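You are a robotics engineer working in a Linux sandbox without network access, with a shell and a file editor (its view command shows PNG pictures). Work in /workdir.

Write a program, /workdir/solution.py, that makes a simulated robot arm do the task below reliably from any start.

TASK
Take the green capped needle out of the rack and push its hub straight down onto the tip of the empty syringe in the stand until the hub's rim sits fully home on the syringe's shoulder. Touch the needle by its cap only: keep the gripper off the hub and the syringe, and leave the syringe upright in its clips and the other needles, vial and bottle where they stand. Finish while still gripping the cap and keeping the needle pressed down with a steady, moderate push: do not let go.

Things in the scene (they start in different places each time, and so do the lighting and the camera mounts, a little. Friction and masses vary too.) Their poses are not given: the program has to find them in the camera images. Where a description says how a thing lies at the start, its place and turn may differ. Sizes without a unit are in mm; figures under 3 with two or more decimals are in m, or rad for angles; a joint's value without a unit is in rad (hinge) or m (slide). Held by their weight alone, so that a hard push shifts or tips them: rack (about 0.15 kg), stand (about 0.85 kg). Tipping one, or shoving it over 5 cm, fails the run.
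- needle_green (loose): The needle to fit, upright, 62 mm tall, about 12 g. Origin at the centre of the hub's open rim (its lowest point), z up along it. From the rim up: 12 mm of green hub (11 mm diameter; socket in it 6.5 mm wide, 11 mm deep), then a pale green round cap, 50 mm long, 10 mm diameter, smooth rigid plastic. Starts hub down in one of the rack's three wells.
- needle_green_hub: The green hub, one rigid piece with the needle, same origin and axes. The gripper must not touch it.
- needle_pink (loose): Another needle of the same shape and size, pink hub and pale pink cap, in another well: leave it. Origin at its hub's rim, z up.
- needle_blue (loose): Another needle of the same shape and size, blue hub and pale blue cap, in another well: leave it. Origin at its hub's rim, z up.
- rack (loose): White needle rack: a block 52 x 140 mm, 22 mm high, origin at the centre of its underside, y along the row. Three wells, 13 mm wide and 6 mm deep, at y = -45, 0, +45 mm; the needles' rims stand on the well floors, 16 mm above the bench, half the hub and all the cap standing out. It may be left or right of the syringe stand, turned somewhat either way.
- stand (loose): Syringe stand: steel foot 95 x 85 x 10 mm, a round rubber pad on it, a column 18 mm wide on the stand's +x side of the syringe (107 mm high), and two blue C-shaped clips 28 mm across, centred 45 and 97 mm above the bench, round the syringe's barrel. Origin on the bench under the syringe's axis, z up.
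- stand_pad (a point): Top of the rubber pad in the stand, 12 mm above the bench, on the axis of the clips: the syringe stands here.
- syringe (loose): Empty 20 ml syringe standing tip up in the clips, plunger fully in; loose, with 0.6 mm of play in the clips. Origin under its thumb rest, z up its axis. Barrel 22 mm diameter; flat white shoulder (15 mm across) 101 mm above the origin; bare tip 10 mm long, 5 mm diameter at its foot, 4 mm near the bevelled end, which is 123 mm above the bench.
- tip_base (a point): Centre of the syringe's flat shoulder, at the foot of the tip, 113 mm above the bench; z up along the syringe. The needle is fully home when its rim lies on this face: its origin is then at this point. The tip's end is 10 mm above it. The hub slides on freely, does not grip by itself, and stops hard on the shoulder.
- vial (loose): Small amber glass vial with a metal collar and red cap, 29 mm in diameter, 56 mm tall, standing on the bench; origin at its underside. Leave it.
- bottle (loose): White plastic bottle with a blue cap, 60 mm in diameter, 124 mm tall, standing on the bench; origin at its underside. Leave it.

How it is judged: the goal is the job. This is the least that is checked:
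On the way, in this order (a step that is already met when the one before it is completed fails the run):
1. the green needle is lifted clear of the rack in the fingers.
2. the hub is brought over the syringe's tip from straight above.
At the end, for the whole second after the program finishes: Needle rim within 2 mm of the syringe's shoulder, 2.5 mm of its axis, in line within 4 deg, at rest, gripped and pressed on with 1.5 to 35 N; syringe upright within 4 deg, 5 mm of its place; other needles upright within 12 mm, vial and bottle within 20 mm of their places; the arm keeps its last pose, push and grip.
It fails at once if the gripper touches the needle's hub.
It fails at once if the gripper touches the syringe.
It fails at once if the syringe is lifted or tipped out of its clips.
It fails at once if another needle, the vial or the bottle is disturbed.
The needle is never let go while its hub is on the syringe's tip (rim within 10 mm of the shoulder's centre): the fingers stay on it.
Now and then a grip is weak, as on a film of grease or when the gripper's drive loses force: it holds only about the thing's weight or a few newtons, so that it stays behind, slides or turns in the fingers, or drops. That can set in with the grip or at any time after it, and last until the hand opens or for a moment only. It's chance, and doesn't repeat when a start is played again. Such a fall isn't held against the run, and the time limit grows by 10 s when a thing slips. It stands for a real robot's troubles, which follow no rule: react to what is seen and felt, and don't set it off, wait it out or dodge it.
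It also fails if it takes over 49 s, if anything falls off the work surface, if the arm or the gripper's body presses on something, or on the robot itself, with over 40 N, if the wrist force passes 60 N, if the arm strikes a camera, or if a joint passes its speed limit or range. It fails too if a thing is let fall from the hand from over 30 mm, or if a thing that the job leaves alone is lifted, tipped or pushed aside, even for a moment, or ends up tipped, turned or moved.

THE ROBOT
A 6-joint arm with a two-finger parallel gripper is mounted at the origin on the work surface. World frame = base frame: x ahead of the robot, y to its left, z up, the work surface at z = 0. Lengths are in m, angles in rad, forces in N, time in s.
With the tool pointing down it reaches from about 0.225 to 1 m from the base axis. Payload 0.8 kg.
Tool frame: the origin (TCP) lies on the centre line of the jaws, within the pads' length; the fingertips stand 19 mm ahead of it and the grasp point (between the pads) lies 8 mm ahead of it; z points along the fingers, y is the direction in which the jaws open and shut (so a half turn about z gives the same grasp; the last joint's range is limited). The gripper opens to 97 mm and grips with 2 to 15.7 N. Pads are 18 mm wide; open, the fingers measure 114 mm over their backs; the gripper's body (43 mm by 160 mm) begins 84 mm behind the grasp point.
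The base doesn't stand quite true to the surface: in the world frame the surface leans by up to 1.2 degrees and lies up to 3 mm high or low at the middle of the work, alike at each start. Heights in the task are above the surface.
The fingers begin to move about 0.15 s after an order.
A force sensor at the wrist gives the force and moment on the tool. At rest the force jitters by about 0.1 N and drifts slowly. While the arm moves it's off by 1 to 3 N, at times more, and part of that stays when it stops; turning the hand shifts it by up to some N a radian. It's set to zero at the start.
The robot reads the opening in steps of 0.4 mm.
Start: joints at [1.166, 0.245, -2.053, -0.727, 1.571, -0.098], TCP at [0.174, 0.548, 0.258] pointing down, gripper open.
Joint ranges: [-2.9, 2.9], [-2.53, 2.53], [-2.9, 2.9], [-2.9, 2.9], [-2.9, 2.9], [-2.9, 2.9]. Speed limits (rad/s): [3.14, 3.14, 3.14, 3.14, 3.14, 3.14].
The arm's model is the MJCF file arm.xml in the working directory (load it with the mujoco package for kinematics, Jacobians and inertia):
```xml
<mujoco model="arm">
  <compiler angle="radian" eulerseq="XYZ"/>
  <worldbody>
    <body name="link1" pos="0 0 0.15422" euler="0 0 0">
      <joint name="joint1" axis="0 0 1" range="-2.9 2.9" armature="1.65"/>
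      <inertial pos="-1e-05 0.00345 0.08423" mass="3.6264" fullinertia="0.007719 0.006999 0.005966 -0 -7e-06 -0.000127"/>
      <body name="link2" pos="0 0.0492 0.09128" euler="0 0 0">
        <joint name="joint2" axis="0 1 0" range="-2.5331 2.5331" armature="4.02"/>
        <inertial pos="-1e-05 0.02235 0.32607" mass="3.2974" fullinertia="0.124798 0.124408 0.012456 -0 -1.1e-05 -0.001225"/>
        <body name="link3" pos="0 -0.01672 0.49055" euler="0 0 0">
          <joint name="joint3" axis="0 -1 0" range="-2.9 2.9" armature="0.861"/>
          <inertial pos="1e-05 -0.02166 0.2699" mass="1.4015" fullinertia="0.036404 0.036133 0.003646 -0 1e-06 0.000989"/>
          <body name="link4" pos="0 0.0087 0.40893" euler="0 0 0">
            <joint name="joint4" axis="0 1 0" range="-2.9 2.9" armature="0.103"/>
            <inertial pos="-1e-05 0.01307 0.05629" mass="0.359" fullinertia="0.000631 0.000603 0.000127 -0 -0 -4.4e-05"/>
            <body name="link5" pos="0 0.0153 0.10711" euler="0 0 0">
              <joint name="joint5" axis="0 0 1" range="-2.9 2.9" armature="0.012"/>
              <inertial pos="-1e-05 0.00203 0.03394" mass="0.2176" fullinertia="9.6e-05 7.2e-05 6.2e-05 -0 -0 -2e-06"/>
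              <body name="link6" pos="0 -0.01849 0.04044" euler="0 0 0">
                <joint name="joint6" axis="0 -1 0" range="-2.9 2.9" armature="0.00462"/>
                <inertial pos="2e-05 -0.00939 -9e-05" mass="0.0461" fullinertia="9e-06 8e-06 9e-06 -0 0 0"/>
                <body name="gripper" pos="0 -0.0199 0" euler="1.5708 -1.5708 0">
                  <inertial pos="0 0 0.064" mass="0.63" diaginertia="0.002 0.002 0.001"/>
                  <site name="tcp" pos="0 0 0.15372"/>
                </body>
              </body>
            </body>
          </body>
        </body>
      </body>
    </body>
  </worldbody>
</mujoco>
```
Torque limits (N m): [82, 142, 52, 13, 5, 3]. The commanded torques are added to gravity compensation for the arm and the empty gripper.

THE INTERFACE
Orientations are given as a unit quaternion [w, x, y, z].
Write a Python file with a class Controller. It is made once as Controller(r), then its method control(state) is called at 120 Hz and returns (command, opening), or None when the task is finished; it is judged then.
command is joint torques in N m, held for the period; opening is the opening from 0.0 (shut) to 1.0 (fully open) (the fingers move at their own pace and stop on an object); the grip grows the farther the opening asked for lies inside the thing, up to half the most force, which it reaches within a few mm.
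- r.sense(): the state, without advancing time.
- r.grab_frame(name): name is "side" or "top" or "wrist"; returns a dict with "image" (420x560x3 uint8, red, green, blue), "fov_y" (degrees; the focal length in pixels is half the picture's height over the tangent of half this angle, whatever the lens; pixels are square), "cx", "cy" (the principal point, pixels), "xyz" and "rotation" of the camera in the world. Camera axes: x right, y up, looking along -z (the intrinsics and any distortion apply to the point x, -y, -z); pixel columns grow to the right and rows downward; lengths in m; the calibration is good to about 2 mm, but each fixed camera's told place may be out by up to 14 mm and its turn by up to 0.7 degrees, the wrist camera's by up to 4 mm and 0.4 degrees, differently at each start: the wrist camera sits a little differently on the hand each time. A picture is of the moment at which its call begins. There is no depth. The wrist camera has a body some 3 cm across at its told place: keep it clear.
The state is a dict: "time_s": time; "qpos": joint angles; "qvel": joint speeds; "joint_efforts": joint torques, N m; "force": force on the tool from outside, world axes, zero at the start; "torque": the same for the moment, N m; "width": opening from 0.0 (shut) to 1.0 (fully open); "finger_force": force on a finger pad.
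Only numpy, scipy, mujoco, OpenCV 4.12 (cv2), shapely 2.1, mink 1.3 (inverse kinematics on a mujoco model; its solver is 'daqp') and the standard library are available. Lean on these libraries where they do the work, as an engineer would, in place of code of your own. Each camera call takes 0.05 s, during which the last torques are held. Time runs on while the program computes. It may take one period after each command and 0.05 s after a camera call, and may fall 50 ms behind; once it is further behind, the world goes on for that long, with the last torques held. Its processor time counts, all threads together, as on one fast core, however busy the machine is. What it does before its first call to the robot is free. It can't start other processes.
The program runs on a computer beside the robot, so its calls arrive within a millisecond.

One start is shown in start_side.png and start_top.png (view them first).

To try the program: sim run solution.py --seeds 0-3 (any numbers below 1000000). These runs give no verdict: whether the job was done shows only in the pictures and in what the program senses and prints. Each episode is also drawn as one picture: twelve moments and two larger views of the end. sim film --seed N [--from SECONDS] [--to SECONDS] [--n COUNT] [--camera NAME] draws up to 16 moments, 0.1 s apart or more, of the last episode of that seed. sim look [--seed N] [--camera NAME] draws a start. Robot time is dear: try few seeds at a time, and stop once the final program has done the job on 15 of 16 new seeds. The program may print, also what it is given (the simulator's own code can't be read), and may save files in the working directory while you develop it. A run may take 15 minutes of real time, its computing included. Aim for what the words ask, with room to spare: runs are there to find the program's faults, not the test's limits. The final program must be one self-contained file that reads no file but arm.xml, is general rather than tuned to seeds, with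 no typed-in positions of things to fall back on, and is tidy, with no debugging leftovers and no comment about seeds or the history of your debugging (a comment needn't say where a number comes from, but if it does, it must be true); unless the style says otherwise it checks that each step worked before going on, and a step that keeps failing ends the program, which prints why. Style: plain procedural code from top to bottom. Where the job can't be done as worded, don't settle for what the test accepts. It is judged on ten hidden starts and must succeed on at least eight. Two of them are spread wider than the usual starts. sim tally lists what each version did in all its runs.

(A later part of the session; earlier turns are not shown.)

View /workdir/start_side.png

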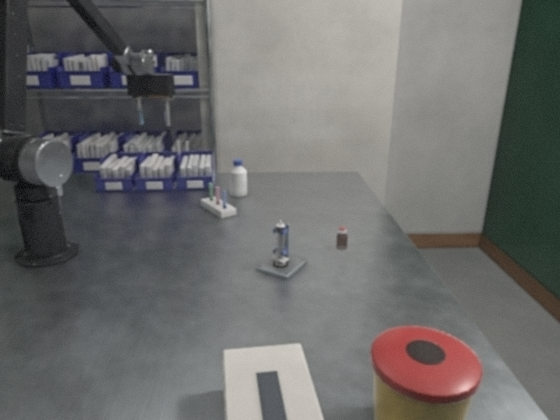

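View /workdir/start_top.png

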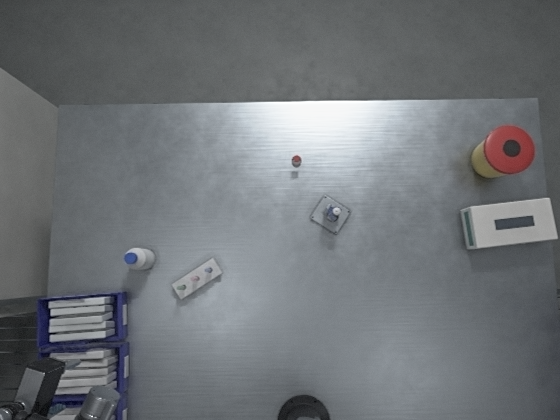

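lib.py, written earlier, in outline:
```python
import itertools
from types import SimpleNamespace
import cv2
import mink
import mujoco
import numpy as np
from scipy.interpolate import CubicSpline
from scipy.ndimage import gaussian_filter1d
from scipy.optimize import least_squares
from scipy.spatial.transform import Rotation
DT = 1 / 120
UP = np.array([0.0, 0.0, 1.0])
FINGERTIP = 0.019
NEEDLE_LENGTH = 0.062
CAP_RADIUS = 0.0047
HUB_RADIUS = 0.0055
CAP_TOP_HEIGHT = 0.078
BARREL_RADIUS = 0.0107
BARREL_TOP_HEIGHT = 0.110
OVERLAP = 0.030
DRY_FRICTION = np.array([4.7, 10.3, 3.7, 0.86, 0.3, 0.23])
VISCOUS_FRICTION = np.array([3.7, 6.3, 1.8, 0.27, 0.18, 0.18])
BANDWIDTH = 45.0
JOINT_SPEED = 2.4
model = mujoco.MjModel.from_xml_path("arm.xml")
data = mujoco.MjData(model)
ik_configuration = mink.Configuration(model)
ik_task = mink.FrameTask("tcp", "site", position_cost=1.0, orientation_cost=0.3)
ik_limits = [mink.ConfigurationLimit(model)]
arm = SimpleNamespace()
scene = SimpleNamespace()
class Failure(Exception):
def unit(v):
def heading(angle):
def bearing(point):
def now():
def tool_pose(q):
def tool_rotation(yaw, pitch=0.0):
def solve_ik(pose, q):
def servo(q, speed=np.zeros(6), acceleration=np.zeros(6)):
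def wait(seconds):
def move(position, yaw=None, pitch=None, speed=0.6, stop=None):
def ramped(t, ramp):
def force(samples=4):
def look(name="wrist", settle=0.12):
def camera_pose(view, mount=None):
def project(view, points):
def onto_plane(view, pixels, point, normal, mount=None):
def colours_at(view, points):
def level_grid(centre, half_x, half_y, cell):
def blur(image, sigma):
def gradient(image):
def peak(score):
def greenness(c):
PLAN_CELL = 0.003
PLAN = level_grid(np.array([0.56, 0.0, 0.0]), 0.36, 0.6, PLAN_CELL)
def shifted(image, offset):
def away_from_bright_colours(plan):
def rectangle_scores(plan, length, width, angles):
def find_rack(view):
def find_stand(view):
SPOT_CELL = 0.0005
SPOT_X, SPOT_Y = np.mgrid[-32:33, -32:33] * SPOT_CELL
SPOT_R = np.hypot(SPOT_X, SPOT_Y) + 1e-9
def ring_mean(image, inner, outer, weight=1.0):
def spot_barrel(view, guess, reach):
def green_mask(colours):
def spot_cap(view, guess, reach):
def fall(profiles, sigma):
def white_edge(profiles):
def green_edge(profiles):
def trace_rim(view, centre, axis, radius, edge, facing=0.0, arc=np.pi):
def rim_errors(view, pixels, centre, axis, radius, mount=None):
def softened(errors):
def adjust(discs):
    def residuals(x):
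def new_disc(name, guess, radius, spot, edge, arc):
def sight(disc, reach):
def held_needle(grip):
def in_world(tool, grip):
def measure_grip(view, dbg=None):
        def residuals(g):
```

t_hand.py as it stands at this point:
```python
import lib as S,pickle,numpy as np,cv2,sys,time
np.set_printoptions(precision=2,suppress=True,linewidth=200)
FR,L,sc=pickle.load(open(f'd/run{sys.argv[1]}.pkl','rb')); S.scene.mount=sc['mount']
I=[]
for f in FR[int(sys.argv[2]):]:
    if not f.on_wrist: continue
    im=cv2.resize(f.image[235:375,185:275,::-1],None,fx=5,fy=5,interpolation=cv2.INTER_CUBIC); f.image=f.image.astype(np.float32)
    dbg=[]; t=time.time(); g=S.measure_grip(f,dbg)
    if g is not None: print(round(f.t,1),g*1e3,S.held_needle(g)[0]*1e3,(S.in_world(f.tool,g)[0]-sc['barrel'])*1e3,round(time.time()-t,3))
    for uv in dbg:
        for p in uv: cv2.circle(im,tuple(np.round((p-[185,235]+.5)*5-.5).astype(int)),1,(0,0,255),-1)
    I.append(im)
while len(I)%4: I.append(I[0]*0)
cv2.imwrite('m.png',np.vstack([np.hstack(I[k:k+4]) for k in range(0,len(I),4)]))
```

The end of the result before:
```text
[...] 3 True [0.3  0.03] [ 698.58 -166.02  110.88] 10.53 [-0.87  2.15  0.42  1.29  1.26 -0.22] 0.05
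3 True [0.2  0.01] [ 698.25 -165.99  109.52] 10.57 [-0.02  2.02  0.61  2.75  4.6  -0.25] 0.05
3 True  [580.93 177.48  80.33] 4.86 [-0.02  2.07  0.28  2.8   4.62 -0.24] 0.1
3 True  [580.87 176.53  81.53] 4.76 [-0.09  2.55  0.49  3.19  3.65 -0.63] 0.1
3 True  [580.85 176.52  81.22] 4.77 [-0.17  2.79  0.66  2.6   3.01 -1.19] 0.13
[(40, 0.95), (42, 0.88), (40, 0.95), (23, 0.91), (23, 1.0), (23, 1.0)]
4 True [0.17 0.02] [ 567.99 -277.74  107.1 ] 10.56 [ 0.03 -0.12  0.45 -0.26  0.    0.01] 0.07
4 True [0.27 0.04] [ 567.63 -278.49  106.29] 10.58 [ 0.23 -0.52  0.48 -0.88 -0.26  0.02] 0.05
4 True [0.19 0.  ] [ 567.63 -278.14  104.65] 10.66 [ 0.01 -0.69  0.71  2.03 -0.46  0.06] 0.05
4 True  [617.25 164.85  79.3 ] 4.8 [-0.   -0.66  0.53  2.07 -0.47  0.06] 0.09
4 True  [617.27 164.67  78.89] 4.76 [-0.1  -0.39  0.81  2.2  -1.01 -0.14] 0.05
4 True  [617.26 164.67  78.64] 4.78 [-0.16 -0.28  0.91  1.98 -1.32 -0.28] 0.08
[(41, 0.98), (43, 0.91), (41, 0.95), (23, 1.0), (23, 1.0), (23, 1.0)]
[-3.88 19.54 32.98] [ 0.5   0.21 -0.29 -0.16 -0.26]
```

```bash
cd /workdir; cat > t_hub.py <<'E'
import lib as S,pickle,numpy as np,cv2,sys,time
np.set_printoptions(precision=1,suppress=True,linewidth=200)
rows=[]
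for n in range(5):
  FR,L,_=pickle.load(open(f'd/run{n}.pkl','rb')); sc=pickle.load(open(f'd/cal{n}.pkl','rb')); S.scene.mount=sc['mount']
  p,R=FR[6].tool; top=R.T@(sc['cap']-p); ax=R.T@np.array([.0039,-.0195,1]); ax[1]=0; top[1]=0; rim=top-.062*ax
  print(n,top*1e3,rim*1e3); row=[]
  for f in (FR[8:12] if n==0 else FR[7:11]):
    f.image=f.image.astype(np.float32); p,R=f.tool; c=p+R@rim; a=R@ax
    uv=S.trace_rim(f,c,a,.005,S.dim_green_edge,np.pi,1.5); print('  ',S.rim_errors(f,uv,c,a,0)*1e3)
    uv2=S.trace_rim(f,p+R@top,a,.0048,S.dim_green_edge,0,.7); print('      top',S.rim_errors(f,uv2,p+R@top,a,0)*1e3)
    x,y=np.round(S.project(f,c)).astype(int)
    im=cv2.resize(f.image[y-22:y+22,x-22:x+22,::-1]*1.3,None,fx=8,fy=8,interpolation=cv2.INTER_CUBIC).clip(0,255).astype(np.uint8)
    for q in uv: cv2.circle(im,tuple(np.round((q-[x-22,y-22]+.5)*8-.5).astype(int)),2,(0,0,255),-1)
    row.append(im)
  rows.append(np.hstack(row))
cv2.imwrite('m.png',np.vstack(rows))
E
python t_hub.py
```

View /workdir/m.png

```text
0 [  0.    0.  -10.2] [-0.9  0.  51.8]
   [4.6 4.9 5.5 6.  5.8 5.6 5.6 5.7 5.7 5.1 4.8 4.8 4.6 4.6 5.1 4.9 5.1 5.3]
      top [4.4 4.9 4.5 4.5 4.7 4.7 4.7 4.9 4.8]
   [4.9 5.  5.1 6.  6.  5.9 5.7 5.9 4.9 4.7 4.7 4.7 4.7 4.7 4.7 4.8 4.8 4.9 5.  5.1 5.3]
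      top [5.  4.9 4.4 4.5 4.6 4.6 4.7 4.9 4.8]
   [4.9 4.6 5.6 5.8 5.7 5.8 5.9 5.7 5.  4.7 4.7 4.8 4.7 4.7 4.8 4.7 5.  5.2 5.1 5.1 5.2]
      top [4.8 5.1 4.4 4.6 4.7 4.7 4.8 5.  4.8]
   [5.1 5.  5.5 6.3 6.3 6.1 6.1 6.3 5.  5.  5.1 4.9 4.8 4.8 4.5 4.6 4.4 4.4 5.  5.1]
      top [5.  5.3 4.4 4.6 4.6 4.7 4.8 4.9 4.8]
1 [ -0.1   0.  -10.9] [ 0.1  0.  51.1]
   [5.  5.1 5.7 5.8 5.7 5.6 5.6 5.8 4.8 4.6 4.8 4.6 4.8 5.1 5.2 5.2 5.3 5.3 5.8 5.2 5.3]
      top [5.  5.2 4.8 4.8 4.7 4.8 4.8 4.4]
   [4.8 6.3 6.3 5.9 5.9 5.9 4.8 4.8 4.6 4.5 4.8 5.  4.7 4.7 5.  5.1 5.1 5.2 5.1 5.4]
      top [5.2 5.1 4.8 4.7 4.7 4.7 4.7 4.6 3.7]
   [5.6 6.1 6.  5.6 5.7 4.9 4.6 4.8 4.6 5.  4.9 4.8 4.7 4.9 5.  5.1 4.9 5.1 5.4]
      top [5.  5.3 4.8 4.7 4.7 4.8 4.8 4.7 3.4]
   [5.1 5.2 5.7 5.8 5.6 5.7 5.7 4.6 4.7 4.4 4.6 4.4 4.7 4.7 4.8 4.9 4.8 5.  5.1 5.1 5.3]
      top [5.5 5.3 4.7 4.7 4.7 4.7 4.7 4.6 3.4]
2 [  0.1   0.  -10.8] [ 0.2  0.  51.2]
   [4.8 4.9 4.9 4.7 4.8 4.8 5.4 5.9 5.7 5.7 5.8 5.7 4.8 4.7 5.1 5.1 5.1 5.2 5.  5.  5. ]
      top [5.1 5.  4.9 5.  5.  5.  5.1 5.2 4.5]
   [4.7 4.8 4.9 4.7 4.7 4.9 5.2 5.8 5.8 5.9 5.9 5.9 4.8 4.7 4.7 4.8 4.8 4.7 4.9 4.9 5. ]
      top [5.  5.  4.9 4.9 5.  5.  5.1 5.2 4.5]
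   [4.5 4.6 4.7 4.6 4.8 5.  5.4 5.8 5.8 5.6 5.8 5.3 4.7 4.8 4.7 4.8 4.9 4.9 4.9 5.  5.1]
      top [5.  4.9 5.  5.  4.9 5.  5.1 5.2 4.6]
   [4.4 4.5 3.7 4.7 4.7 4.9 5.4 5.8 5.7 5.7 5.7 5.5 4.8 4.6 4.6 4.6 4.8 4.9 4.9 4.9 5. ]
      top [4.9 4.9 4.9 5.  4.9 5.  5.1 5.2 4.6]
3 [ 0.1  0.  -8.1] [-0.3  0.  53.9]
   [4.8 4.8 4.8 4.8 4.7 4.8 5.  5.5 5.5 5.6 5.7 5.6 5.2 5.  4.8 5.  5.1 5.3 5.5 4.9 5.2]
      top [5.2 5.7 4.7 4.8 4.8 4.9 4.9 4.9 4.4]
   [5.  4.6 4.9 4.7 4.6 4.7 4.8 5.6 5.7 5.7 5.8 5.8 5.  4.9 4.8 4.8 4.9 5.  4.9 5.1 5.1]
      top [5.2 5.8 4.8 4.8 4.8 4.9 4.9 4.8 4.6]
   [4.8 4.9 4.8 4.6 4.6 4.7 4.9 5.6 5.7 5.6 5.7 5.7 5.1 4.9 4.7 4.6 4.8 5.  5.  5.1 5.2]
      top [5.2 5.2 4.8 4.9 4.8 4.7 4.9 4.8 4.4]
   [4.4 4.4 4.6 4.7 4.6 4.8 4.9 5.5 5.7 5.7 5.7 5.9 5.5 4.8 4.8 4.7 4.9 5.1 5.3 5.4 5.3]
      top [5.2 5.6 4.8 4.9 5.  4.9 5.  5.  4.6]
4 [0.2 0.  5.7] [-0.4  0.  67.7]
   [4.2 4.3 4.5 4.6 4.6 4.8 5.1 5.8 5.9 5.7 5.7 5.7 5.3 5.  5.  5.1 4.6 4.4 5.6 5.4]
      top [4.8 5.  4.7 4.7 4.8 4.7 4.8 4.7 4.3]
   [4.8 5.  4.6 4.5 4.5 4.6 4.9 5.7 5.8 5.8 5.6 5.7 5.  4.9 5.  4.9 4.7 5.2 5.6 6.2 6.3]
      top [4.6 5.1 4.6 4.7 4.7 4.7 4.8 4.7 4.5]
   [4.6 4.7 4.6 4.5 4.6 4.8 4.9 5.7 5.9 5.9 6.  5.7 5.2 5.4 5.1 4.9 4.9 4.6 4.7 5.4 5.2]
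      top [4.7 5.1 4.6 4.7 4.7 4.7 4.8 4.7 4.4]
   [5.1 4.9 4.9 4.9 4.7 5.1 5.4 6.  6.  5.8 5.8 5.3 4.9 4.8 4.8 4.8 4.9 4.9 4.9 5.2]
      top [5.1 4.7 4.4 4.5 4.4 4.3 4.5 4.5 4.3]
```

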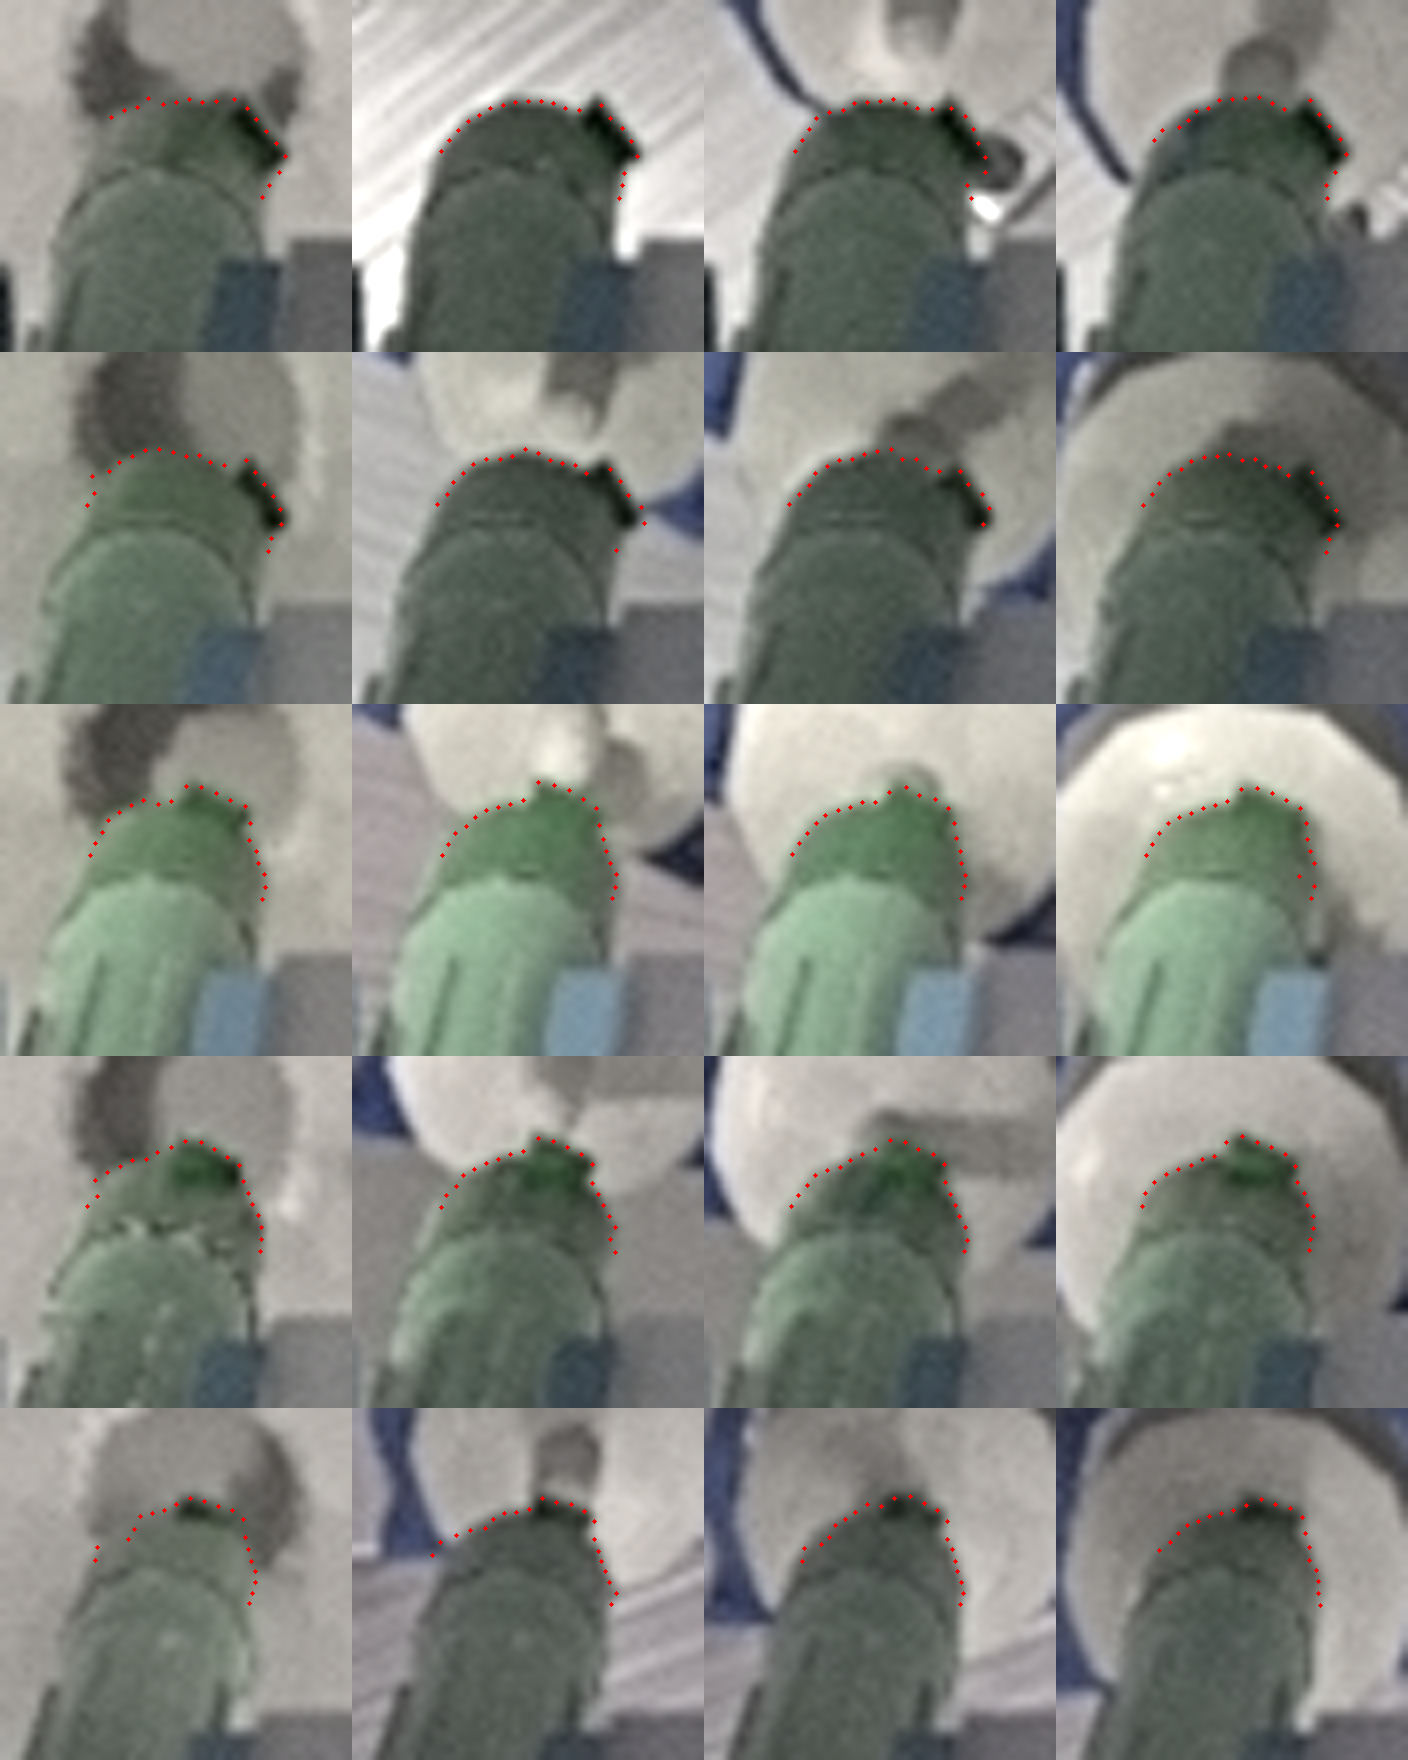

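```bash
cd /workdir; cat > solution.py <<'E'
"""Take the green capped needle from the rack and press its hub home on the syringe's tip.

The top camera gives the rough places of rack and stand. The wrist camera then looks at the
syringe's top and the cap's top from several sides, which fixes both and the camera's own mount.
The needle is gripped, measured in the hand, lowered over the tip and pressed on under force
control. If the grip proves weak, the needle is stood on the rack and gripped afresh.

Every step is a generator that yields one (torques, opening) command per period; job() is the plan.
"""
import itertools
from types import SimpleNamespace

import cv2
import mink
import mujoco
import numpy as np
from scipy.interpolate import CubicSpline
from scipy.ndimage import gaussian_filter1d
from scipy.optimize import least_squares
from scipy.spatial.transform import Rotation

DT = 1 / 120
UP = np.array([0.0, 0.0, 1.0])

# The things (m). Radii are those of the outlines as the wrist camera sees them.
NEEDLE_LENGTH = 0.062
NEEDLE_RADIUS = 0.0048
WELL_FLOOR = 0.016
RACK_HEIGHT = 0.022
BARREL_RADIUS = 0.0106
BARREL_HEIGHT = 0.111  # the outer edge of the syringe's white top
SHOULDER_HEIGHT = 0.113
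TIP_LENGTH = 0.010

# The hand and the job (m, N).
FULL_OPENING = 0.097
NARROW_OPENING = 0.032  # clears the cap and the needles beside it
FINGERTIP = 0.019
OVERLAP = 0.030  # length of cap between the pads
FIRM_GRIP = 6.0
PUSH = 5.5
ATTEMPTS = 4

# The arm's servo.
DRY_FRICTION = np.array([4.7, 10.3, 3.7, 0.86, 0.3, 0.23])
VISCOUS_FRICTION = np.array([3.7, 6.3, 1.8, 0.27, 0.18, 0.18])
BANDWIDTH = 45.0
JOINT_SPEED = 2.4
CREEP = 0.03  # moves slower than this can stop at once

model = mujoco.MjModel.from_xml_path("arm.xml")
model.opt.gravity[:] = 0  # the robot compensates gravity itself
data = mujoco.MjData(model)
ik_configuration = mink.Configuration(model)
ik_task = mink.FrameTask("tcp", "site", position_cost=1.0, orientation_cost=0.3)
ik_limits = [mink.ConfigurationLimit(model)]

arm = SimpleNamespace()  # latest state and commands
scene = SimpleNamespace()  # what has been measured


class Failure(Exception):
    """The job cannot go on; the message says why."""


class Slip(Exception):
    """The grip is weak or the needle has moved in it."""


def unit(v):
    return v / np.linalg.norm(v, axis=-1, keepdims=True)


def heading(angle):
    return np.array([np.cos(angle), np.sin(angle), 0.0])


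def bearing(point):
    return np.arctan2(point[1], point[0])


def now():
    return arm.state["time_s"]


def report(text):
    print(f"{now():5.1f} s  {text}")


# ---------------------------------------------------------------- motion


def tool_pose(q):
    data.qpos[:] = q
    mujoco.mj_kinematics(model, data)
    return data.site_xpos[0].copy(), data.site_xmat[0].reshape(3, 3).copy()


def tool_rotation(yaw, pitch):
    """Tool square to the bench with its x axis at `yaw`, then pitched about the jaws' axis."""
    lean = Rotation.from_rotvec(np.cross(UP, scene.up))
    return (lean * Rotation.from_euler("ZXY", [yaw, np.pi, pitch])).as_matrix()


def solve_ik(pose, q):
    """Joint angles near q for pose = (x, y, z, yaw, pitch), or None if it is out of reach."""
    rotation = mink.SO3.from_matrix(tool_rotation(*pose[3:]))
    ik_task.set_target(mink.SE3.from_rotation_and_translation(rotation, pose[:3]))
    ik_configuration.update(q)
    for _ in range(20):
        step = mink.solve_ik(ik_configuration, [ik_task], 1.0, "daqp", damping=1e-7, limits=ik_limits)
        ik_configuration.integrate_inplace(step, 1.0)
        if np.abs(step).max() < 1e-3:
            break
    return ik_configuration.q if np.abs(ik_task.compute_error(ik_configuration)).max() < 1e-3 else None


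def plan_line(start, goal, q):
    """Joint angles at even steps along a straight line of poses, or None if it is out of reach."""
    count = 4 + int(np.linalg.norm(goal[:3] - start[:3]) / 0.15 + np.abs(goal - start)[3:].sum() / 0.6)
    joints = [q]
    for pose in np.linspace(start, goal, count)[1:]:
        joints.append(solve_ik(pose, joints[-1]))
        if joints[-1] is None:
            return None
    return joints


def servo(q, speed=np.zeros(6), acceleration=np.zeros(6)):
    """One period of computed-torque tracking with friction compensation."""
    data.qpos[:], data.qvel[:] = arm.state["qpos"], speed
    mujoco.mj_forward(model, data)
    inertia = np.zeros((6, 6))
    mujoco.mj_fullM(model, data, inertia)
    error = q - arm.state["qpos"]
    lag = error * np.diag(inertia) * BANDWIDTH**2 / (0.2 * DRY_FRICTION)
    arm.trim = np.clip(arm.trim + 5 * DT * np.clip(lag, -1, 1), -0.6, 0.6)
    friction = DRY_FRICTION * (0.75 * np.clip(speed / 0.004 + lag, -1, 1) + arm.trim) + VISCOUS_FRICTION * speed
    feedback = BANDWIDTH**2 * error + 1.6 * BANDWIDTH * (speed - arm.state["qvel"])
    arm.q = q
    arm.state = yield inertia @ (acceleration + feedback) + data.qfrc_bias + friction, arm.opening / FULL_OPENING
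    arm.lifts = arm.lifts[-59:] + [arm.state["force"][2]]


def wait(seconds):
    end = now() + seconds
    while now() < end:
        yield from servo(arm.q)


def ramped(t, ramp):
    """Distance, speed and acceleration at time t when unit speed is smoothly reached in `ramp` seconds."""
    u = np.clip(t / ramp, 0, 1)
    return np.array([ramp * (u**3 - u**4 / 2) + max(t - ramp, 0), 3 * u**2 - 2 * u**3, 6 * u * (1 - u) / ramp])


def move(position, yaw=None, pitch=None, speed=0.6, stop=None):
    """Move the tool in a straight line. Returns True if stop() cut the move short."""
    start = arm.pose
    goal = np.r_[position, start[3] if yaw is None else yaw, start[4] if pitch is None else pitch]
    joints = plan_line(start, goal, arm.q)
    if joints is None:
        raise Failure(f"the pose {np.round(goal, 3)} is out of reach")
    path = CubicSpline(np.linspace(0, 1, len(joints)), joints)
    length = np.linalg.norm(goal[:3] - start[:3])
    turn = np.abs(path(np.linspace(0, 1, 20), 1)).max()
    ramp = 0.1 if speed < CREEP else np.clip(np.sqrt(max(length, turn / 6)), 0.1, 0.45)
    cruise = brake = max(length / speed, turn / JOINT_SPEED, ramp)
    t, stopped = 0.0, False
    while t < brake + ramp:
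        t += DT
        s, ds, dds = (ramped(t, ramp) - ramped(t - brake, ramp)) / cruise
        arm.pose = start + s * (goal - start)
        yield from servo(path(s), path(s, 1) * ds, path(s, 1) * dds + path(s, 2) * ds**2)
        if stop and not stopped and stop():
            stopped, brake = True, min(t, brake)
            if speed < CREEP:
                break
    return stopped


def lift_force(samples=4):
    """Upward force on the tool, averaged over the last periods."""
    return np.mean(arm.lifts[-samples:])


def jaw_gap():
    return arm.state["width"] * FULL_OPENING


def set_jaws(opening):
    """Order an opening and wait until the fingers have reached it or stopped on something."""
    arm.opening = opening
    yield from wait(0.25)
    for _ in range(10):
        before = jaw_gap()
        yield from wait(0.08)
        if abs(jaw_gap() - before) < 0.0006:
            break


def weak_grip():
    return arm.state["finger_force"] < FIRM_GRIP or hand_empty()


def hand_empty():
    return jaw_gap() < 0.006


# ---------------------------------------------------------------- cameras


def look(name="wrist", settle=0.12):
    yield from wait(settle)
    frame = arm.robot.grab_frame(name)
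    return SimpleNamespace(
        image=frame["image"].astype(np.float32),
        focal=frame["image"].shape[0] / 2 / np.tan(np.radians(frame["fov_y"]) / 2),
        centre=np.array([frame["cx"], frame["cy"]]),
        position=np.array(frame["xyz"]),
        rotation=Rotation.from_quat(frame["rotation"], scalar_first=True).as_matrix(),
        on_wrist=name == "wrist",
        tool=tool_pose(arm.state["qpos"]),
    )


def camera_pose(view, mount=None):
    """The told pose, corrected for the wrist camera by mount = (shift, rotation vector)."""
    if not view.on_wrist:
        return view.position, view.rotation
    mount = scene.mount if mount is None else mount
    return view.position + view.rotation @ mount[:3], view.rotation @ cv2.Rodrigues(mount[3:])[0]


def project(view, points):
    position, rotation = camera_pose(view)
    c = (points - position) @ rotation
    return view.centre + view.focal * c[..., :2] * [-1, 1] / c[..., 2:]


def onto_plane(view, pixels, point, normal, mount=None):
    position, rotation = camera_pose(view, mount)
    rays = np.c_[(pixels - view.centre) * [1, -1] / view.focal, -np.ones(len(pixels))] @ rotation.T
    return position + rays * ((point - position) @ normal / (rays @ normal))[:, None]


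def colours_at(view, points):
    pixels = project(view, points).astype(np.float32)
    return cv2.remap(view.image, pixels, None, cv2.INTER_LINEAR, borderMode=cv2.BORDER_REPLICATE)


def level_grid(centre, half_x, half_y, cell):
    x, y = np.meshgrid(np.arange(-half_x, half_x, cell), np.arange(-half_y, half_y, cell), indexing="ij")
    return centre + np.dstack([x, y, 0 * x])


def blur(image, sigma):
    return cv2.GaussianBlur(image, (0, 0), sigma)


def gradient(image):
    return cv2.Sobel(image, cv2.CV_32F, 0, 1) / 8, cv2.Sobel(image, cv2.CV_32F, 1, 0) / 8


def peak(score):
    return np.unravel_index(score.argmax(), score.shape)


def greenness(c):
    return c[..., 1] - (c[..., 0] + c[..., 2]) / 2 - np.maximum(c[..., 2] - c[..., 1], 0)


def green_mask(colours):
    """0 to 1: how much greener than most of the picture each point is."""
    green = greenness(colours) / (colours[..., 1] + 30)
    return np.clip((green - np.median(green) - 0.04) / 0.06, 0, 1)


# ---------------------------------------------------------------- rough places, from the top camera

PLAN_CELL = 0.003
PLAN = level_grid(np.array([0.56, 0.0, 0.0]), 0.36, 0.6, PLAN_CELL)  # the bench ahead of the arm


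def shifted(image, offset):
    return np.roll(image, (-round(offset[0] / PLAN_CELL), -round(offset[1] / PLAN_CELL)), (0, 1))


def away_from_coloured_things(plan):
    levels = np.log(plan + 20)
    coloured = np.uint8(levels.max(2) - levels.min(2) > 0.4)
    return cv2.dilate(cv2.morphologyEx(coloured, cv2.MORPH_OPEN, np.ones((6, 6))), np.ones((17, 17))) == 0


def rectangle_scores(plan, length, width, angles):
    """For each angle, a map of how well all four sides of such a rectangle show around each cell."""
    gx, gy = gradient(np.log(plan.mean(2) + 20))
    for angle in angles:
        u, v = np.float32(heading(angle)), np.float32(heading(angle + np.pi / 2))
        across_u, across_v = (np.minimum(np.abs(gx * n[0] + gy * n[1]), 0.06) for n in (u, v))
        ends, sides = (across_u - across_v, u * length, v * width), (across_v - across_u, v * width, u * length)
        score = 1
        for edge, gap, along in (ends, sides):
            edge = cv2.dilate(edge, np.ones((2, 2)))
            line = sum(shifted(edge, k * along) for k in np.linspace(-0.42, 0.42, 7)) / 7
            line = np.maximum(cv2.dilate(line, np.ones((2, 2)), anchor=(0, 0)), 0.001)
            score = score * shifted(line, gap / 2) * shifted(line, -gap / 2)
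        yield angle, np.sqrt(np.sqrt(score))


def find_rack(view):
    """The oblong with a green, a pink and a blue dot: its centre, its row's angle and the green well."""
    plan = colours_at(view, PLAN + 0.035 * UP)
    allowed = away_from_coloured_things(plan)
    levels = np.log(plan + 10)
    r, g, b = cv2.split(blur(levels, 1) - blur(levels, 4))
    dots = [np.clip(cv2.dilate(m, np.ones((3, 3))), 0.002, 0.08) for m in (g - (r + b) / 2, r - g, b - r)]
    top = colours_at(view, PLAN + RACK_HEIGHT * UP)
    candidates = []
    for angle, outline in rectangle_scores(top, 0.14, 0.052, np.arange(24) * np.pi / 24):
        spacing = 0.045 * heading(angle)
        outline = outline * outline * outline * allowed
        green, pink, blue = ({k: shifted(m, k * spacing) for k in (-1, 0, 1)} for m in dots)
        for i, j, k in itertools.permutations((-1, 0, 1)):
            score = green[i] * pink[j] * blue[k] * outline
            centre = PLAN[peak(score)]
            candidates.append((score.max(), centre, angle, centre + i * spacing))
    return max(candidates, key=lambda candidate: candidate[0])[1:]


def find_stand(view):
    """The square foot with a busy, bluish middle and little blue round about."""
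    foot = colours_at(view, PLAN + 0.008 * UP)
    outline = np.max([s for _, s in rectangle_scores(foot, 0.09, 0.09, np.arange(12) * np.pi / 24)], axis=0)
    plan = colours_at(view, PLAN + 0.06 * UP)
    levels = np.log(plan + 10)
    grey, blue = levels.mean(2), levels[..., 2] - levels[..., 0]
    busy = blur(np.minimum(np.abs(grey - blur(grey, 2)), 0.2), 4)
    clips = blur(np.clip(blue - blur(blue, 12), 0, 0.2), 4)
    blue_around = cv2.blur(np.float32(blue - np.median(blue) > 0.25), (51, 51))
    score = blur(outline, 1) * np.sqrt(clips * busy) * away_from_coloured_things(plan) * np.exp(-blue_around / 0.1)
    return PLAN[peak(score)]


# ---------------------------------------------------------------- exact places, from the wrist camera

SPOT_CELL = 0.0005
SPOT_X, SPOT_Y = np.mgrid[-32:33, -32:33] * SPOT_CELL
SPOT_R = np.hypot(SPOT_X, SPOT_Y) + 1e-9
INNER = np.s_[32:-32, 32:-32]


def ring_mean(image, inner, outer, weight=1.0):
    ring = (SPOT_R >= inner) & (SPOT_R < outer)
    return cv2.filter2D(image, -1, ring * weight / ring.sum())[INNER]


def spot_barrel(view, guess, reach):
    """Centre of the plain bright disc with the blue clip round it, or None."""
    grid = level_grid(guess, reach + 0.016, reach + 0.016, SPOT_CELL)
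    levels = np.log(colours_at(view, grid) + 15)
    blue = levels[..., 2] - levels[..., 0]
    blue = np.clip((blue - np.median(blue) - 0.15) / 0.3, 0, 1)
    clip = np.clip(5 * ring_mean(blue, 0.011, 0.016) - 10 * ring_mean(blue, 0, 0.01), 0, 1)
    gx, gy = gradient(levels[..., 0])
    steepness = np.hypot(gx, gy)
    edge = -sum(ring_mean(g / (steepness + 0.03), 0.01, 0.0114, d / SPOT_R) for g, d in ((gx, SPOT_X), (gy, SPOT_Y)))
    clutter = ring_mean(np.minimum(steepness, 0.12), 0.0065, 0.0095)
    score = edge * clip * np.exp(-clutter / 0.02)
    return grid[INNER][peak(score)] if score.max() > 0.05 else None


def spot_cap(view, guess, reach):
    """Centre of the round green end that lies farthest from the camera's foot, or None."""
    grid = level_grid(guess, reach + 0.016, reach + 0.016, SPOT_CELL)
    green = green_mask(colours_at(view, grid))
    away = guess - view.position
    far_side = 2.0 * (SPOT_X * away[0] + SPOT_Y * away[1] > 0)
    score = ring_mean(green, 0, 0.0045) - ring_mean(green, 0.0052, 0.0075, far_side)
    return grid[INNER][peak(score)] if score.max() > 0.5 else None


def fall(profiles, sigma):
    """Fall per mm along profiles sampled every 0.1 mm."""
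    return -10 * gaussian_filter1d(profiles, sigma, axis=1, order=1, mode="nearest")


def white_edge(profiles):
    return fall(profiles[..., 0], 2.5) / 15


def green_edge(profiles):
    sharpness = np.linalg.norm(fall(profiles, 2.5), axis=-1)
    brightness = profiles[:, :20, 1].mean(1, keepdims=True)
    return fall(greenness(profiles), 5) * np.sqrt(1 + sharpness / 40) * 43 / (brightness + 20)


def trace_rim(view, centre, axis, radius, edge, facing=0.0, arc=np.pi):
    """Edge pixels within 1.5 mm of a circle, over +-arc about `facing` (0 is the side far from the camera)."""
    away = centre - view.position
    away = unit(away - axis * (away @ axis))
    angles = facing + np.linspace(-arc, arc, int(14 * arc))
    spokes = np.outer(np.cos(angles), away) + np.outer(np.sin(angles), np.cross(axis, away))
    radii = radius + np.arange(-25, 26) * 1e-4
    strength = edge(colours_at(view, centre + spokes[:, None] * radii[:, None]))[:, 10:-10]
    best = strength.argmax(1)
    found = (best > 0) & (best < 30) & (strength.max(1) > 1)
    return project(view, centre + spokes[found] * radii[10 + best[found], None])


def rim_errors(view, pixels, centre, axis, radius, mount=None):
    return np.linalg.norm(onto_plane(view, pixels, centre, axis, mount) - centre, axis=1) - radius


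def softened(errors):
    """Residuals whose squares give the Cauchy loss, so that stray edge points count for little."""
    return np.sign(errors) * np.sqrt(np.log1p(errors**2))


def new_disc(name, guess, radius, spot, edge, arc):
    """A level disc to be measured; `rims` collects (view, edge pixels) from each look at it."""
    prior = np.r_[guess, radius]
    return SimpleNamespace(name=name, prior=prior, centre=guess, radius=radius, spot=spot, edge=edge, arc=arc, rims=[])


def adjust(discs):
    """Fit the discs and the wrist camera's mount to all rims seen so far."""
    prior = np.concatenate([np.zeros(6)] + [disc.prior for disc in discs])
    spread = np.r_[[0.002] * 3, [0.004] * 3, [0.05, 0.05, 0.005, 0.0002] * len(discs)]

    def residuals(x):
        errors = [
            rim_errors(view, pixels, circle[:3], scene.up, circle[3], x[:6])
            for disc, circle in zip(discs, x[6:].reshape(-1, 4))
            for view, pixels in disc.rims
        ]
        return np.r_[softened(np.concatenate(errors) / 0.0003), (x - prior) / spread]

    start = np.concatenate([scene.mount] + [np.r_[disc.centre, disc.radius] for disc in discs])
    x = least_squares(residuals, start, x_scale=0.002, ftol=1e-4, max_nfev=30).x
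    scene.mount = x[:6]
    for disc, circle in zip(discs, x[6:].reshape(-1, 4)):
        disc.centre, disc.radius = circle[:3], circle[3]


def sight(view, disc, reach):
    """Add one view of a disc to the fit. Returns False, changing nothing, if it is unseen or disagrees."""
    centre = disc.spot(view, disc.centre, reach)
    if centre is None:
        return False
    pixels = trace_rim(view, centre, scene.up, disc.radius, disc.edge, arc=disc.arc)
    if len(pixels) < 12:
        return False
    before = scene.mount, scene.barrel.centre, disc.centre, disc.radius
    if not disc.rims:
        disc.centre = centre
    disc.rims.append((view, pixels))
    adjust([disc] if disc is scene.barrel else [scene.barrel, disc])
    worst = max(np.median(np.abs(rim_errors(*rim, disc.centre, scene.up, disc.radius))) for rim in disc.rims)
    if worst > 0.0003:
        disc.rims.pop()
        scene.mount, scene.barrel.centre, disc.centre, disc.radius = before
    return worst <= 0.0003


def measure(disc, stations, needed):
    """Look at a disc from stations = (height above it, yaw) until `needed` views agree."""
    for height, yaw in stations:
        yield from move(disc.centre + height * UP, yaw)
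        view = yield from look()
        if not sight(view, disc, 0.012 if disc.rims else 0.055):
            report(f"no usable view of the {disc.name}")
        if len(disc.rims) == needed:
            return
    raise Failure(f"could not measure the {disc.name}")


# ---------------------------------------------------------------- the needle in the hand


def needle_in(tool, grip):
    """Rim centre and axis of a needle held at grip = (x, y, slide out of the pads, turn between them)."""
    x, y, slide, turn = np.moveaxis(grip, -1, 0)
    axis = np.stack([-np.sin(turn), 0 * turn, -np.cos(turn)], axis=-1)
    pivot = np.stack([x, y, 0 * x + FINGERTIP - OVERLAP / 2], axis=-1)
    rim = pivot - axis * (NEEDLE_LENGTH - OVERLAP / 2 + slide)[..., None]
    return tool[0] + rim @ tool[1].T, axis @ tool[1].T


def measure_grip(view):
    """How the needle sits in the pads, from the outlines of its two ends; None if they are not seen."""
    slides, turns = np.meshgrid(np.arange(-0.016, 0.028, 0.0007), np.arange(-0.5, 0.5, 0.012))
    grips = np.stack([0 * slides, 0 * slides, slides, turns], axis=-1).reshape(-1, 4)
    rims, axes = needle_in(view.tool, grips)
    outward = np.cross(axes, view.tool[1][:, 1]) * (NEEDLE_RADIUS + np.array([-2, -1, 1, 2])[:, None, None] * 1e-3)
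    colours = colours_at(view, np.concatenate([rims + outward, rims + NEEDLE_LENGTH * axes - outward]))
    green = np.clip((greenness(colours) / (colours[..., 1] + 20) - 0.03) / 0.1, 0, 1)
    ends = np.array([0.5, 0.5, -0.5, -0.5]) @ green.reshape(2, 4, -1)
    best = ends.sum(0).argmax()
    if ends[:, best].min() < 0.2:
        return None

    def residuals(grip):
        rim, axis = needle_in(view.tool, grip)
        at_hub = rim_errors(view, hub, rim, axis, NEEDLE_RADIUS) / 0.0002
        at_top = rim_errors(view, top, rim + NEEDLE_LENGTH * axis, axis, NEEDLE_RADIUS) / 0.0002
        at_hub = np.where(at_hub > 0, softened(at_hub), np.arcsinh(at_hub))  # a lug stands out from the rim
        return np.r_[at_hub, softened(at_top), grip / [0.0002, 0.0001, 0.02, 0.3]]

    grip = grips[best]
    for _ in range(2):
        rim, axis = needle_in(view.tool, grip)
        hub = trace_rim(view, rim, axis, NEEDLE_RADIUS, green_edge, facing=np.pi, arc=1.3)
        top = trace_rim(view, rim + NEEDLE_LENGTH * axis, axis, NEEDLE_RADIUS, green_edge, arc=0.7)
        if len(hub) < 6 or len(top) < 3:
            return None
        grip = least_squares(residuals, grip, x_scale=[0.001, 0.001, 0.001, 0.02], ftol=1e-3, max_nfev=15).x
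    return grip


def see_needle(settle=0.12):
    """Update arm.grip from a fresh picture. Returns whether the needle was seen in the hand."""
    grip = measure_grip((yield from look(settle=settle)))
    if grip is not None:
        arm.grip = grip
    return grip is not None


def check_grip():
    """Raise Slip unless the needle is held firmly and about as it was gripped."""
    seen = yield from see_needle()
    if weak_grip():
        raise Slip(f"the fingers press with only {arm.state['finger_force']:.1f} N")
    if not seen:
        raise Slip("the needle is not seen in the hand")
    if not -0.003 < arm.grip[2] < 0.004 or abs(arm.grip[3]) > 0.04:
        raise Slip(f"the needle slid {arm.grip[2] * 1e3:.1f} mm and turned {np.degrees(arm.grip[3]):.1f} deg")


def held_rim():
    return needle_in(tool_pose(arm.state["qpos"]), arm.grip)[0]


def move_rim(target, speed, stop=None):
    """Bring the held needle's rim to target with the needle square to the bench."""
    pitch = -arm.grip[3]
    offset = needle_in((np.zeros(3), tool_rotation(arm.pose[3], pitch)), arm.grip)[0]
    return (yield from move(target - offset, pitch=pitch, speed=speed, stop=stop))


# ---------------------------------------------------------------- the steps of the job


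def shoulder():
    return scene.barrel.centre + (SHOULDER_HEIGHT - BARREL_HEIGHT) * scene.up


def travel_point(point):
    """Over `point`, at the height at which a carried needle's rim clears everything on the bench."""
    return point + ((shoulder() - point) @ scene.up + 0.026) * scene.up


def survey():
    """Find the rack roughly and the syringe exactly."""
    view = yield from look("top", settle=DT)
    rack, row, well = find_rack(view)
    stand = find_stand(view)
    guess = stand + BARREL_HEIGHT * UP
    scene.barrel = new_disc("syringe", guess, BARREL_RADIUS, spot_barrel, white_edge, np.pi)
    stations = ((0.13, 1.3), (0.06, 0.0), (0.06, -1.3), (0.09, -0.6), (0.08, 0.6), (0.06, 1.3))
    yield from measure(scene.barrel, [(height, bearing(stand) + turn) for height, turn in stations], 3)
    top_camera_error = (scene.barrel.centre - stand) * [1, 1, 0]
    scene.rack, scene.well = rack + top_camera_error, well + top_camera_error + WELL_FLOOR * UP
    scene.yaw = row - np.pi / 2  # jaws along the row, so that the camera sees past the other needles
    report(f"syringe's shoulder at {np.round(shoulder(), 4)}")


def locate_needle(guess):
    """The rim's centre of the needle that stands near `guess`."""
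    arm.opening = NARROW_OPENING
    cap = new_disc("needle's cap", guess + NEEDLE_LENGTH * UP, NEEDLE_RADIUS, spot_cap, green_edge, 1.7)
    side = 1 if arm.pose[3] > scene.yaw else -1
    stations = ((0.11, 1.1 * side), (0.04, 0.0), (0.08, -0.8 * side), (0.06, 0.4 * side))
    yield from move(np.r_[arm.pose[:2], max(arm.pose[2], cap.centre[2] + 0.09)], pitch=0.0)
    yield from measure(cap, [(height, scene.yaw + turn) for height, turn in stations], 2)
    return cap.centre - NEEDLE_LENGTH * scene.up


def level_to_bench(rim_in_well):
    """Take the bench's slope between rack and stand from the heights of needle and syringe."""
    span = (scene.barrel.centre - BARREL_HEIGHT * UP) - (rim_in_well - WELL_FLOOR * UP)
    along = unit(span)
    if abs(along[2]) > 0.04:
        raise Failure("the heights of needle and syringe do not agree")
    scene.up = unit(UP - along * along[2])
    scene.well = rim_in_well + NEEDLE_LENGTH * (UP - scene.up)


def pick_up(rim):
    """Grip the standing needle by its cap and lift it a little. Returns whether it came along firmly."""
    arm.grip = np.zeros(4)
    grasp = rim + (NEEDLE_LENGTH - OVERLAP + FINGERTIP) * scene.up
    if abs(arm.pose[3] - scene.yaw) > 0.01:
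        yield from move(grasp + 0.05 * scene.up, scene.yaw)
    yield from move(grasp, speed=0.15)
    yield from set_jaws(0.0)
    try:
        if weak_grip() or jaw_gap() > 0.012:
            raise Slip(f"the fingers closed to {jaw_gap() * 1e3:.1f} mm with {arm.state['finger_force']:.1f} N")
        yield from move(grasp + 0.012 * scene.up, speed=0.1)
        yield from check_grip()
        return True
    except Slip as reason:
        report(f"bad grip: {reason}")
    rest = lift_force(12)
    yield from move(grasp, speed=0.02, stop=lambda: lift_force() > rest + 3)
    yield from set_jaws(NARROW_OPENING)
    return False


def carry_to_syringe():
    """Up, across, and down to just above the tip."""
    above_tip = shoulder() + (TIP_LENGTH + 0.006) * scene.up
    for target, speed in ((travel_point(held_rim()), 0.25), (travel_point(shoulder()), 0.4), (above_tip, 0.1)):
        if (yield from move_rim(target, speed, stop=weak_grip)):
            raise Slip("the grip weakened on the way")


def lower_onto_shoulder():
    """Slide the hub over the tip to just short of the shoulder. Returns the force reading when free."""
    across = tool_rotation(arm.pose[3], 0.0)[:, :2]
    for nudge in ((0, 0), (0, 0), (1, 0), (-1, 0), (0, 1), (0, -1)):
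        yield from check_grip()
        axis_foot = shoulder() + across @ nudge * 0.0012
        yield from move_rim(axis_foot + (TIP_LENGTH + 0.003) * scene.up, 0.02)
        yield from wait(0.2)
        free = lift_force(15)
        target = axis_foot + 0.002 * scene.up
        stopped = yield from move_rim(target, 0.015, stop=lambda: weak_grip() or lift_force() > free + 2.5)
        if weak_grip():
            raise Slip("the grip weakened over the tip")
        if not stopped or (held_rim() - shoulder()) @ scene.up < 0.004:
            return free
        report("the hub caught on the tip")
        yield from move_rim(axis_foot + (TIP_LENGTH + 0.006) * scene.up, 0.02)
    raise Failure("the hub keeps catching on the tip")


def press_home(free):
    """Creep down until the push is reached and stays, and see that the rim lies on the shoulder."""
    floor = arm.pose[:3] - ((held_rim() - shoulder()) @ scene.up + 0.003) * scene.up
    for speed in (0.004, 0.002, 0.002, 0.002):
        reached = yield from move(floor, speed=speed, stop=lambda: weak_grip() or lift_force(3) > free + PUSH - 1)
        if weak_grip() or not reached:
            raise Slip("the cap slides in the fingers under the push")
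        seen = yield from see_needle(settle=0.2)
        yield from wait(0.4)
        push = lift_force(12) - free
        if push > PUSH - 1.5 and abs(lift_force(48) - lift_force(12)) < 0.4 and not weak_grip():
            break
    else:
        raise Slip("the push does not hold")
    miss = held_rim() - shoulder()
    gap, aside = miss @ scene.up, np.linalg.norm(np.cross(miss, scene.up))
    if not seen or abs(gap) > 0.0016 or aside > 0.002 or abs(arm.grip[3] + arm.pose[4]) > 0.045:
        raise Slip(f"the needle is not seen to be home ({gap * 1e3:.1f} mm high, {aside * 1e3:.1f} mm aside)")
    report(f"home: rim {gap * 1e3:.1f} mm above the shoulder, {aside * 1e3:.1f} mm off its axis, push {push:.1f} N")


def lift_off_tip():
    """Raise the hub clear of the tip without losing the cap. Returns False if the needle stays behind."""
    yield from see_needle()
    start = arm.pose[:3]
    while not hand_empty():
        miss = held_rim() - shoulder()
        if miss @ scene.up > TIP_LENGTH + 0.004 or np.linalg.norm(miss[:2]) > 0.02:
            break
        if arm.grip[2] > OVERLAP / 2 or arm.pose[2] > start[2] + 0.04:
            return False
        yield from move(arm.pose[:3] + 0.008 * scene.up, speed=0.025)
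        yield from see_needle(settle=0.05)
    return True


def stand_on_rack():
    """Stand the needle on the rack's flat top beside its well and let go. Returns its place, or None if it fell."""
    spot = scene.well + 0.016 * heading(scene.yaw) + (RACK_HEIGHT - WELL_FLOOR) * scene.up
    if np.linalg.norm((held_rim() - spot)[:2]) > 0.025:
        for point in (held_rim(), spot):
            if not hand_empty():
                yield from move_rim(travel_point(point), 0.2, stop=hand_empty)
    for height in (0.03, 0.006):
        if not hand_empty():
            yield from see_needle(settle=0.05)
            yield from move_rim(spot + height * scene.up, 0.1, stop=hand_empty)
    if hand_empty():
        return None
    yield from wait(0.15)
    free = lift_force(12)
    yield from move_rim(spot - 0.002 * scene.up, 0.012, stop=lambda: lift_force() > free + 1.5)
    yield from set_jaws(NARROW_OPENING)
    return spot


def job():
    yield from survey()
    rim = yield from locate_needle(scene.well)
    level_to_bench(rim)
    rim = scene.well
    for _ in range(ATTEMPTS):
        if (yield from pick_up(rim)):
            try:
                yield from carry_to_syringe()
                free = yield from lower_onto_shoulder()
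                yield from press_home(free)
                return
            except Slip as reason:
                report(f"slip: {reason}")
            if not (yield from lift_off_tip()):
                raise Failure("the grip is too weak to lift the needle off the tip, where it must not be let go")
            rim = yield from stand_on_rack()
            if rim is None:
                raise Failure("the needle fell")
        rim = yield from locate_needle(rim)
    raise Failure("the grip keeps failing")


class Controller:
    def __init__(self, r):
        arm.robot = r
        self.steps = None

    def control(self, state):
        try:
            if self.steps is not None:
                return self.steps.send(state)
            position, rotation = tool_pose(state["qpos"])
            arm.state, arm.q = state, np.array(state["qpos"])
            arm.pose = np.r_[position, bearing(rotation[:, 0]), 0.0]
            arm.trim, arm.lifts, arm.opening = np.zeros(6), [state["force"][2]], FULL_OPENING
            scene.mount, scene.up = np.zeros(6), UP
            self.steps = job()
            return next(self.steps)
        except StopIteration:
            return None
        except Failure as reason:
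            report(f"giving up: {reason}")
            return None
E
cat > t_hand.py <<'E'
import solution as S,pickle,numpy as np,cv2,sys,time
np.set_printoptions(precision=2,suppress=True,linewidth=200)
S.scene.up=S.UP
for n in range(5):
  FR,L,_=pickle.load(open(f'd/run{n}.pkl','rb')); sc=pickle.load(open(f'd/cal{n}.pkl','rb')); S.scene.mount=sc['mount']
  for f in FR[7:]:
    if not f.on_wrist: continue
    f.image=f.image.astype(np.float32); t=time.time(); g=S.measure_grip(f)
    print(n,round(f.t,1),None if g is None else (g*1e3,S.needle_in((np.zeros(3),np.eye(3)),g)[0]*1e3,(S.needle_in(f.tool,g)[0]-sc['barrel'])*1e3,round(time.time()-t,3)))
print(S.needle_in((np.zeros(3),S.tool_rotation(.3,-.2)),np.array([0,0,0,.2])))
E
python t_hand.py
```

```text
0 8.4 (array([ -0.03,   0.04,   0.36, -29.48]), array([-1.43,  0.04, 51.34]), array([ 38.14, 328.64, -87.84]), 0.532)
0 8.9 (array([ -0.02,   0.07,   0.59, -15.54]), array([-0.76,  0.07, 51.58]), array([ 38.52, 328.18, -63.19]), 0.259)
0 9.7 (array([ -0.03,   0.04,   0.69, -19.2 ]), array([-0.94,  0.04, 51.68]), array([ 38.4 , 328.31,  33.16]), 0.348)
0 11.1 (array([ -0.  ,   0.02,   0.44, -17.96]), array([-0.86,  0.02, 51.43]), array([-0.74,  0.5 , 33.49]), 0.079)
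0 11.8 (array([ -0.07,   0.13,   0.65, -16.35]), array([-0.85,  0.13, 51.64]), array([-0.69,  0.36, 18.34]), 0.18)
0 15.5 (array([ -0.04,   0.08,  -4.46, -12.85]), array([-0.59,  0.08, 46.54]), array([-0.48,  0.26,  2.41]), 0.11)
0 17.8 (array([-0.03,  0.05, -7.38, -8.66]), array([-0.37,  0.05, 43.61]), array([-0.37,  0.17,  2.3 ]), 0.331)
1 8.4 (array([ 0.11, -0.09, -0.09,  5.72]), array([ 0.38, -0.09, 50.9 ]), array([ -74.39, -448.37,  -78.18]), 0.027)
1 10.9 (array([ 0.09, -0.08, -0.1 ,  1.88]), array([ 0.18, -0.08, 50.9 ]), array([ 0.12,  0.14, 33.  ]), 0.023)
1 11.5 (array([ 0.07, -0.06, -0.09,  2.56]), array([ 0.19, -0.06, 50.91]), array([ 0.26,  0.14, 18.11]), 0.021)
1 14.7 (array([ 0.06, -0.05,  0.03, -0.78]), array([ 0.03, -0.05, 51.03]), array([0.46, 0.11, 1.62]), 0.026)
1 16.8 (array([ 0.08, -0.05, -1.57, -9.38]), array([-0.34, -0.05, 49.43]), array([0.58, 0.08, 1.7 ]), 0.023)
2 8.3 (array([ 0.04, -0.04,  0.1 , 11.11]), array([ 0.56, -0.04, 51.09]), array([  36.66, -349.99,  -77.33]), 0.03)
2 10.5 (array([-0.  ,  0.01,  0.06,  6.01]), array([ 0.28,  0.01, 51.05]), array([ 0.42,  0.02, 33.59]), 0.021)
2 11.1 (array([ 0.02, -0.03,  0.07,  5.96]), array([ 0.31, -0.03, 51.07]), array([ 0.45,  0.08, 18.59]), 0.026)
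2 14.4 (array([ 0.  , -0.01,  0.11,  3.41]), array([ 0.16, -0.01, 51.11]), array([0.76, 0.04, 1.34]), 0.025)
2 16.6 (array([-0.  , -0.  , -1.51, -7.85]), array([-0.36, -0.  , 49.49]), array([ 0.73, -0.07,  1.39]), 0.018)
3 8.7 (array([ 0.05, -0.06,  2.9 ,  0.46]), array([ 0.07, -0.06, 53.9 ]), array([-117.59,  341.83,  -63.12]), 0.026)
3 10.9 (array([ 0.04, -0.05,  2.76, -5.43]), array([-0.23, -0.05, 53.76]), array([-1.49, -0.34, 29.23]), 0.021)
3 11.5 (array([ 0.06, -0.06,  2.79, -5.03]), array([-0.19, -0.06, 53.79]), array([-1.38, -0.35, 14.29]), 0.031)
3 14.2 (array([ 0.05, -0.05,  2.67, -3.5 ]), array([-0.12, -0.05, 53.67]), array([-0.87, -0.48,  1.84]), 0.022)
3 16.4 (array([  0.05,  -0.04,   1.59, -10.23]), array([-0.44, -0.04, 52.59]), array([-0.69, -0.61,  1.65]), 0.02)
4 8.8 (array([ 0.04, -0.04, 17.27, -7.98]), array([-0.48, -0.04, 68.27]), array([ 48.84, 443.22, -62.51]), 0.021)
4 11.2 (array([ 0.06, -0.08, 17.21, -6.81]), array([-0.37, -0.08, 68.21]), array([-0.06,  0.33, 28.72]), 0.023)
4 11.8 (array([ 0.03, -0.04, 17.35, -6.47]), array([-0.39, -0.04, 68.35]), array([-0.04,  0.26, 13.66]), 0.019)
4 14.4 (array([  0.01,  -0.  ,  17.96, -10.15]), array([-0.65, -0.  , 68.96]), array([-0.02,  0.17,  1.14]), 0.015)
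4 16.5 (array([  0.04,  -0.04,  16.71, -21.29]), array([-1.32, -0.04, 67.7 ]), array([-0.01,  0.07,  1.12]), 0.02)
(array([-0.  , -0.  , -0.05]), array([-0.,  0.,  1.]))
```

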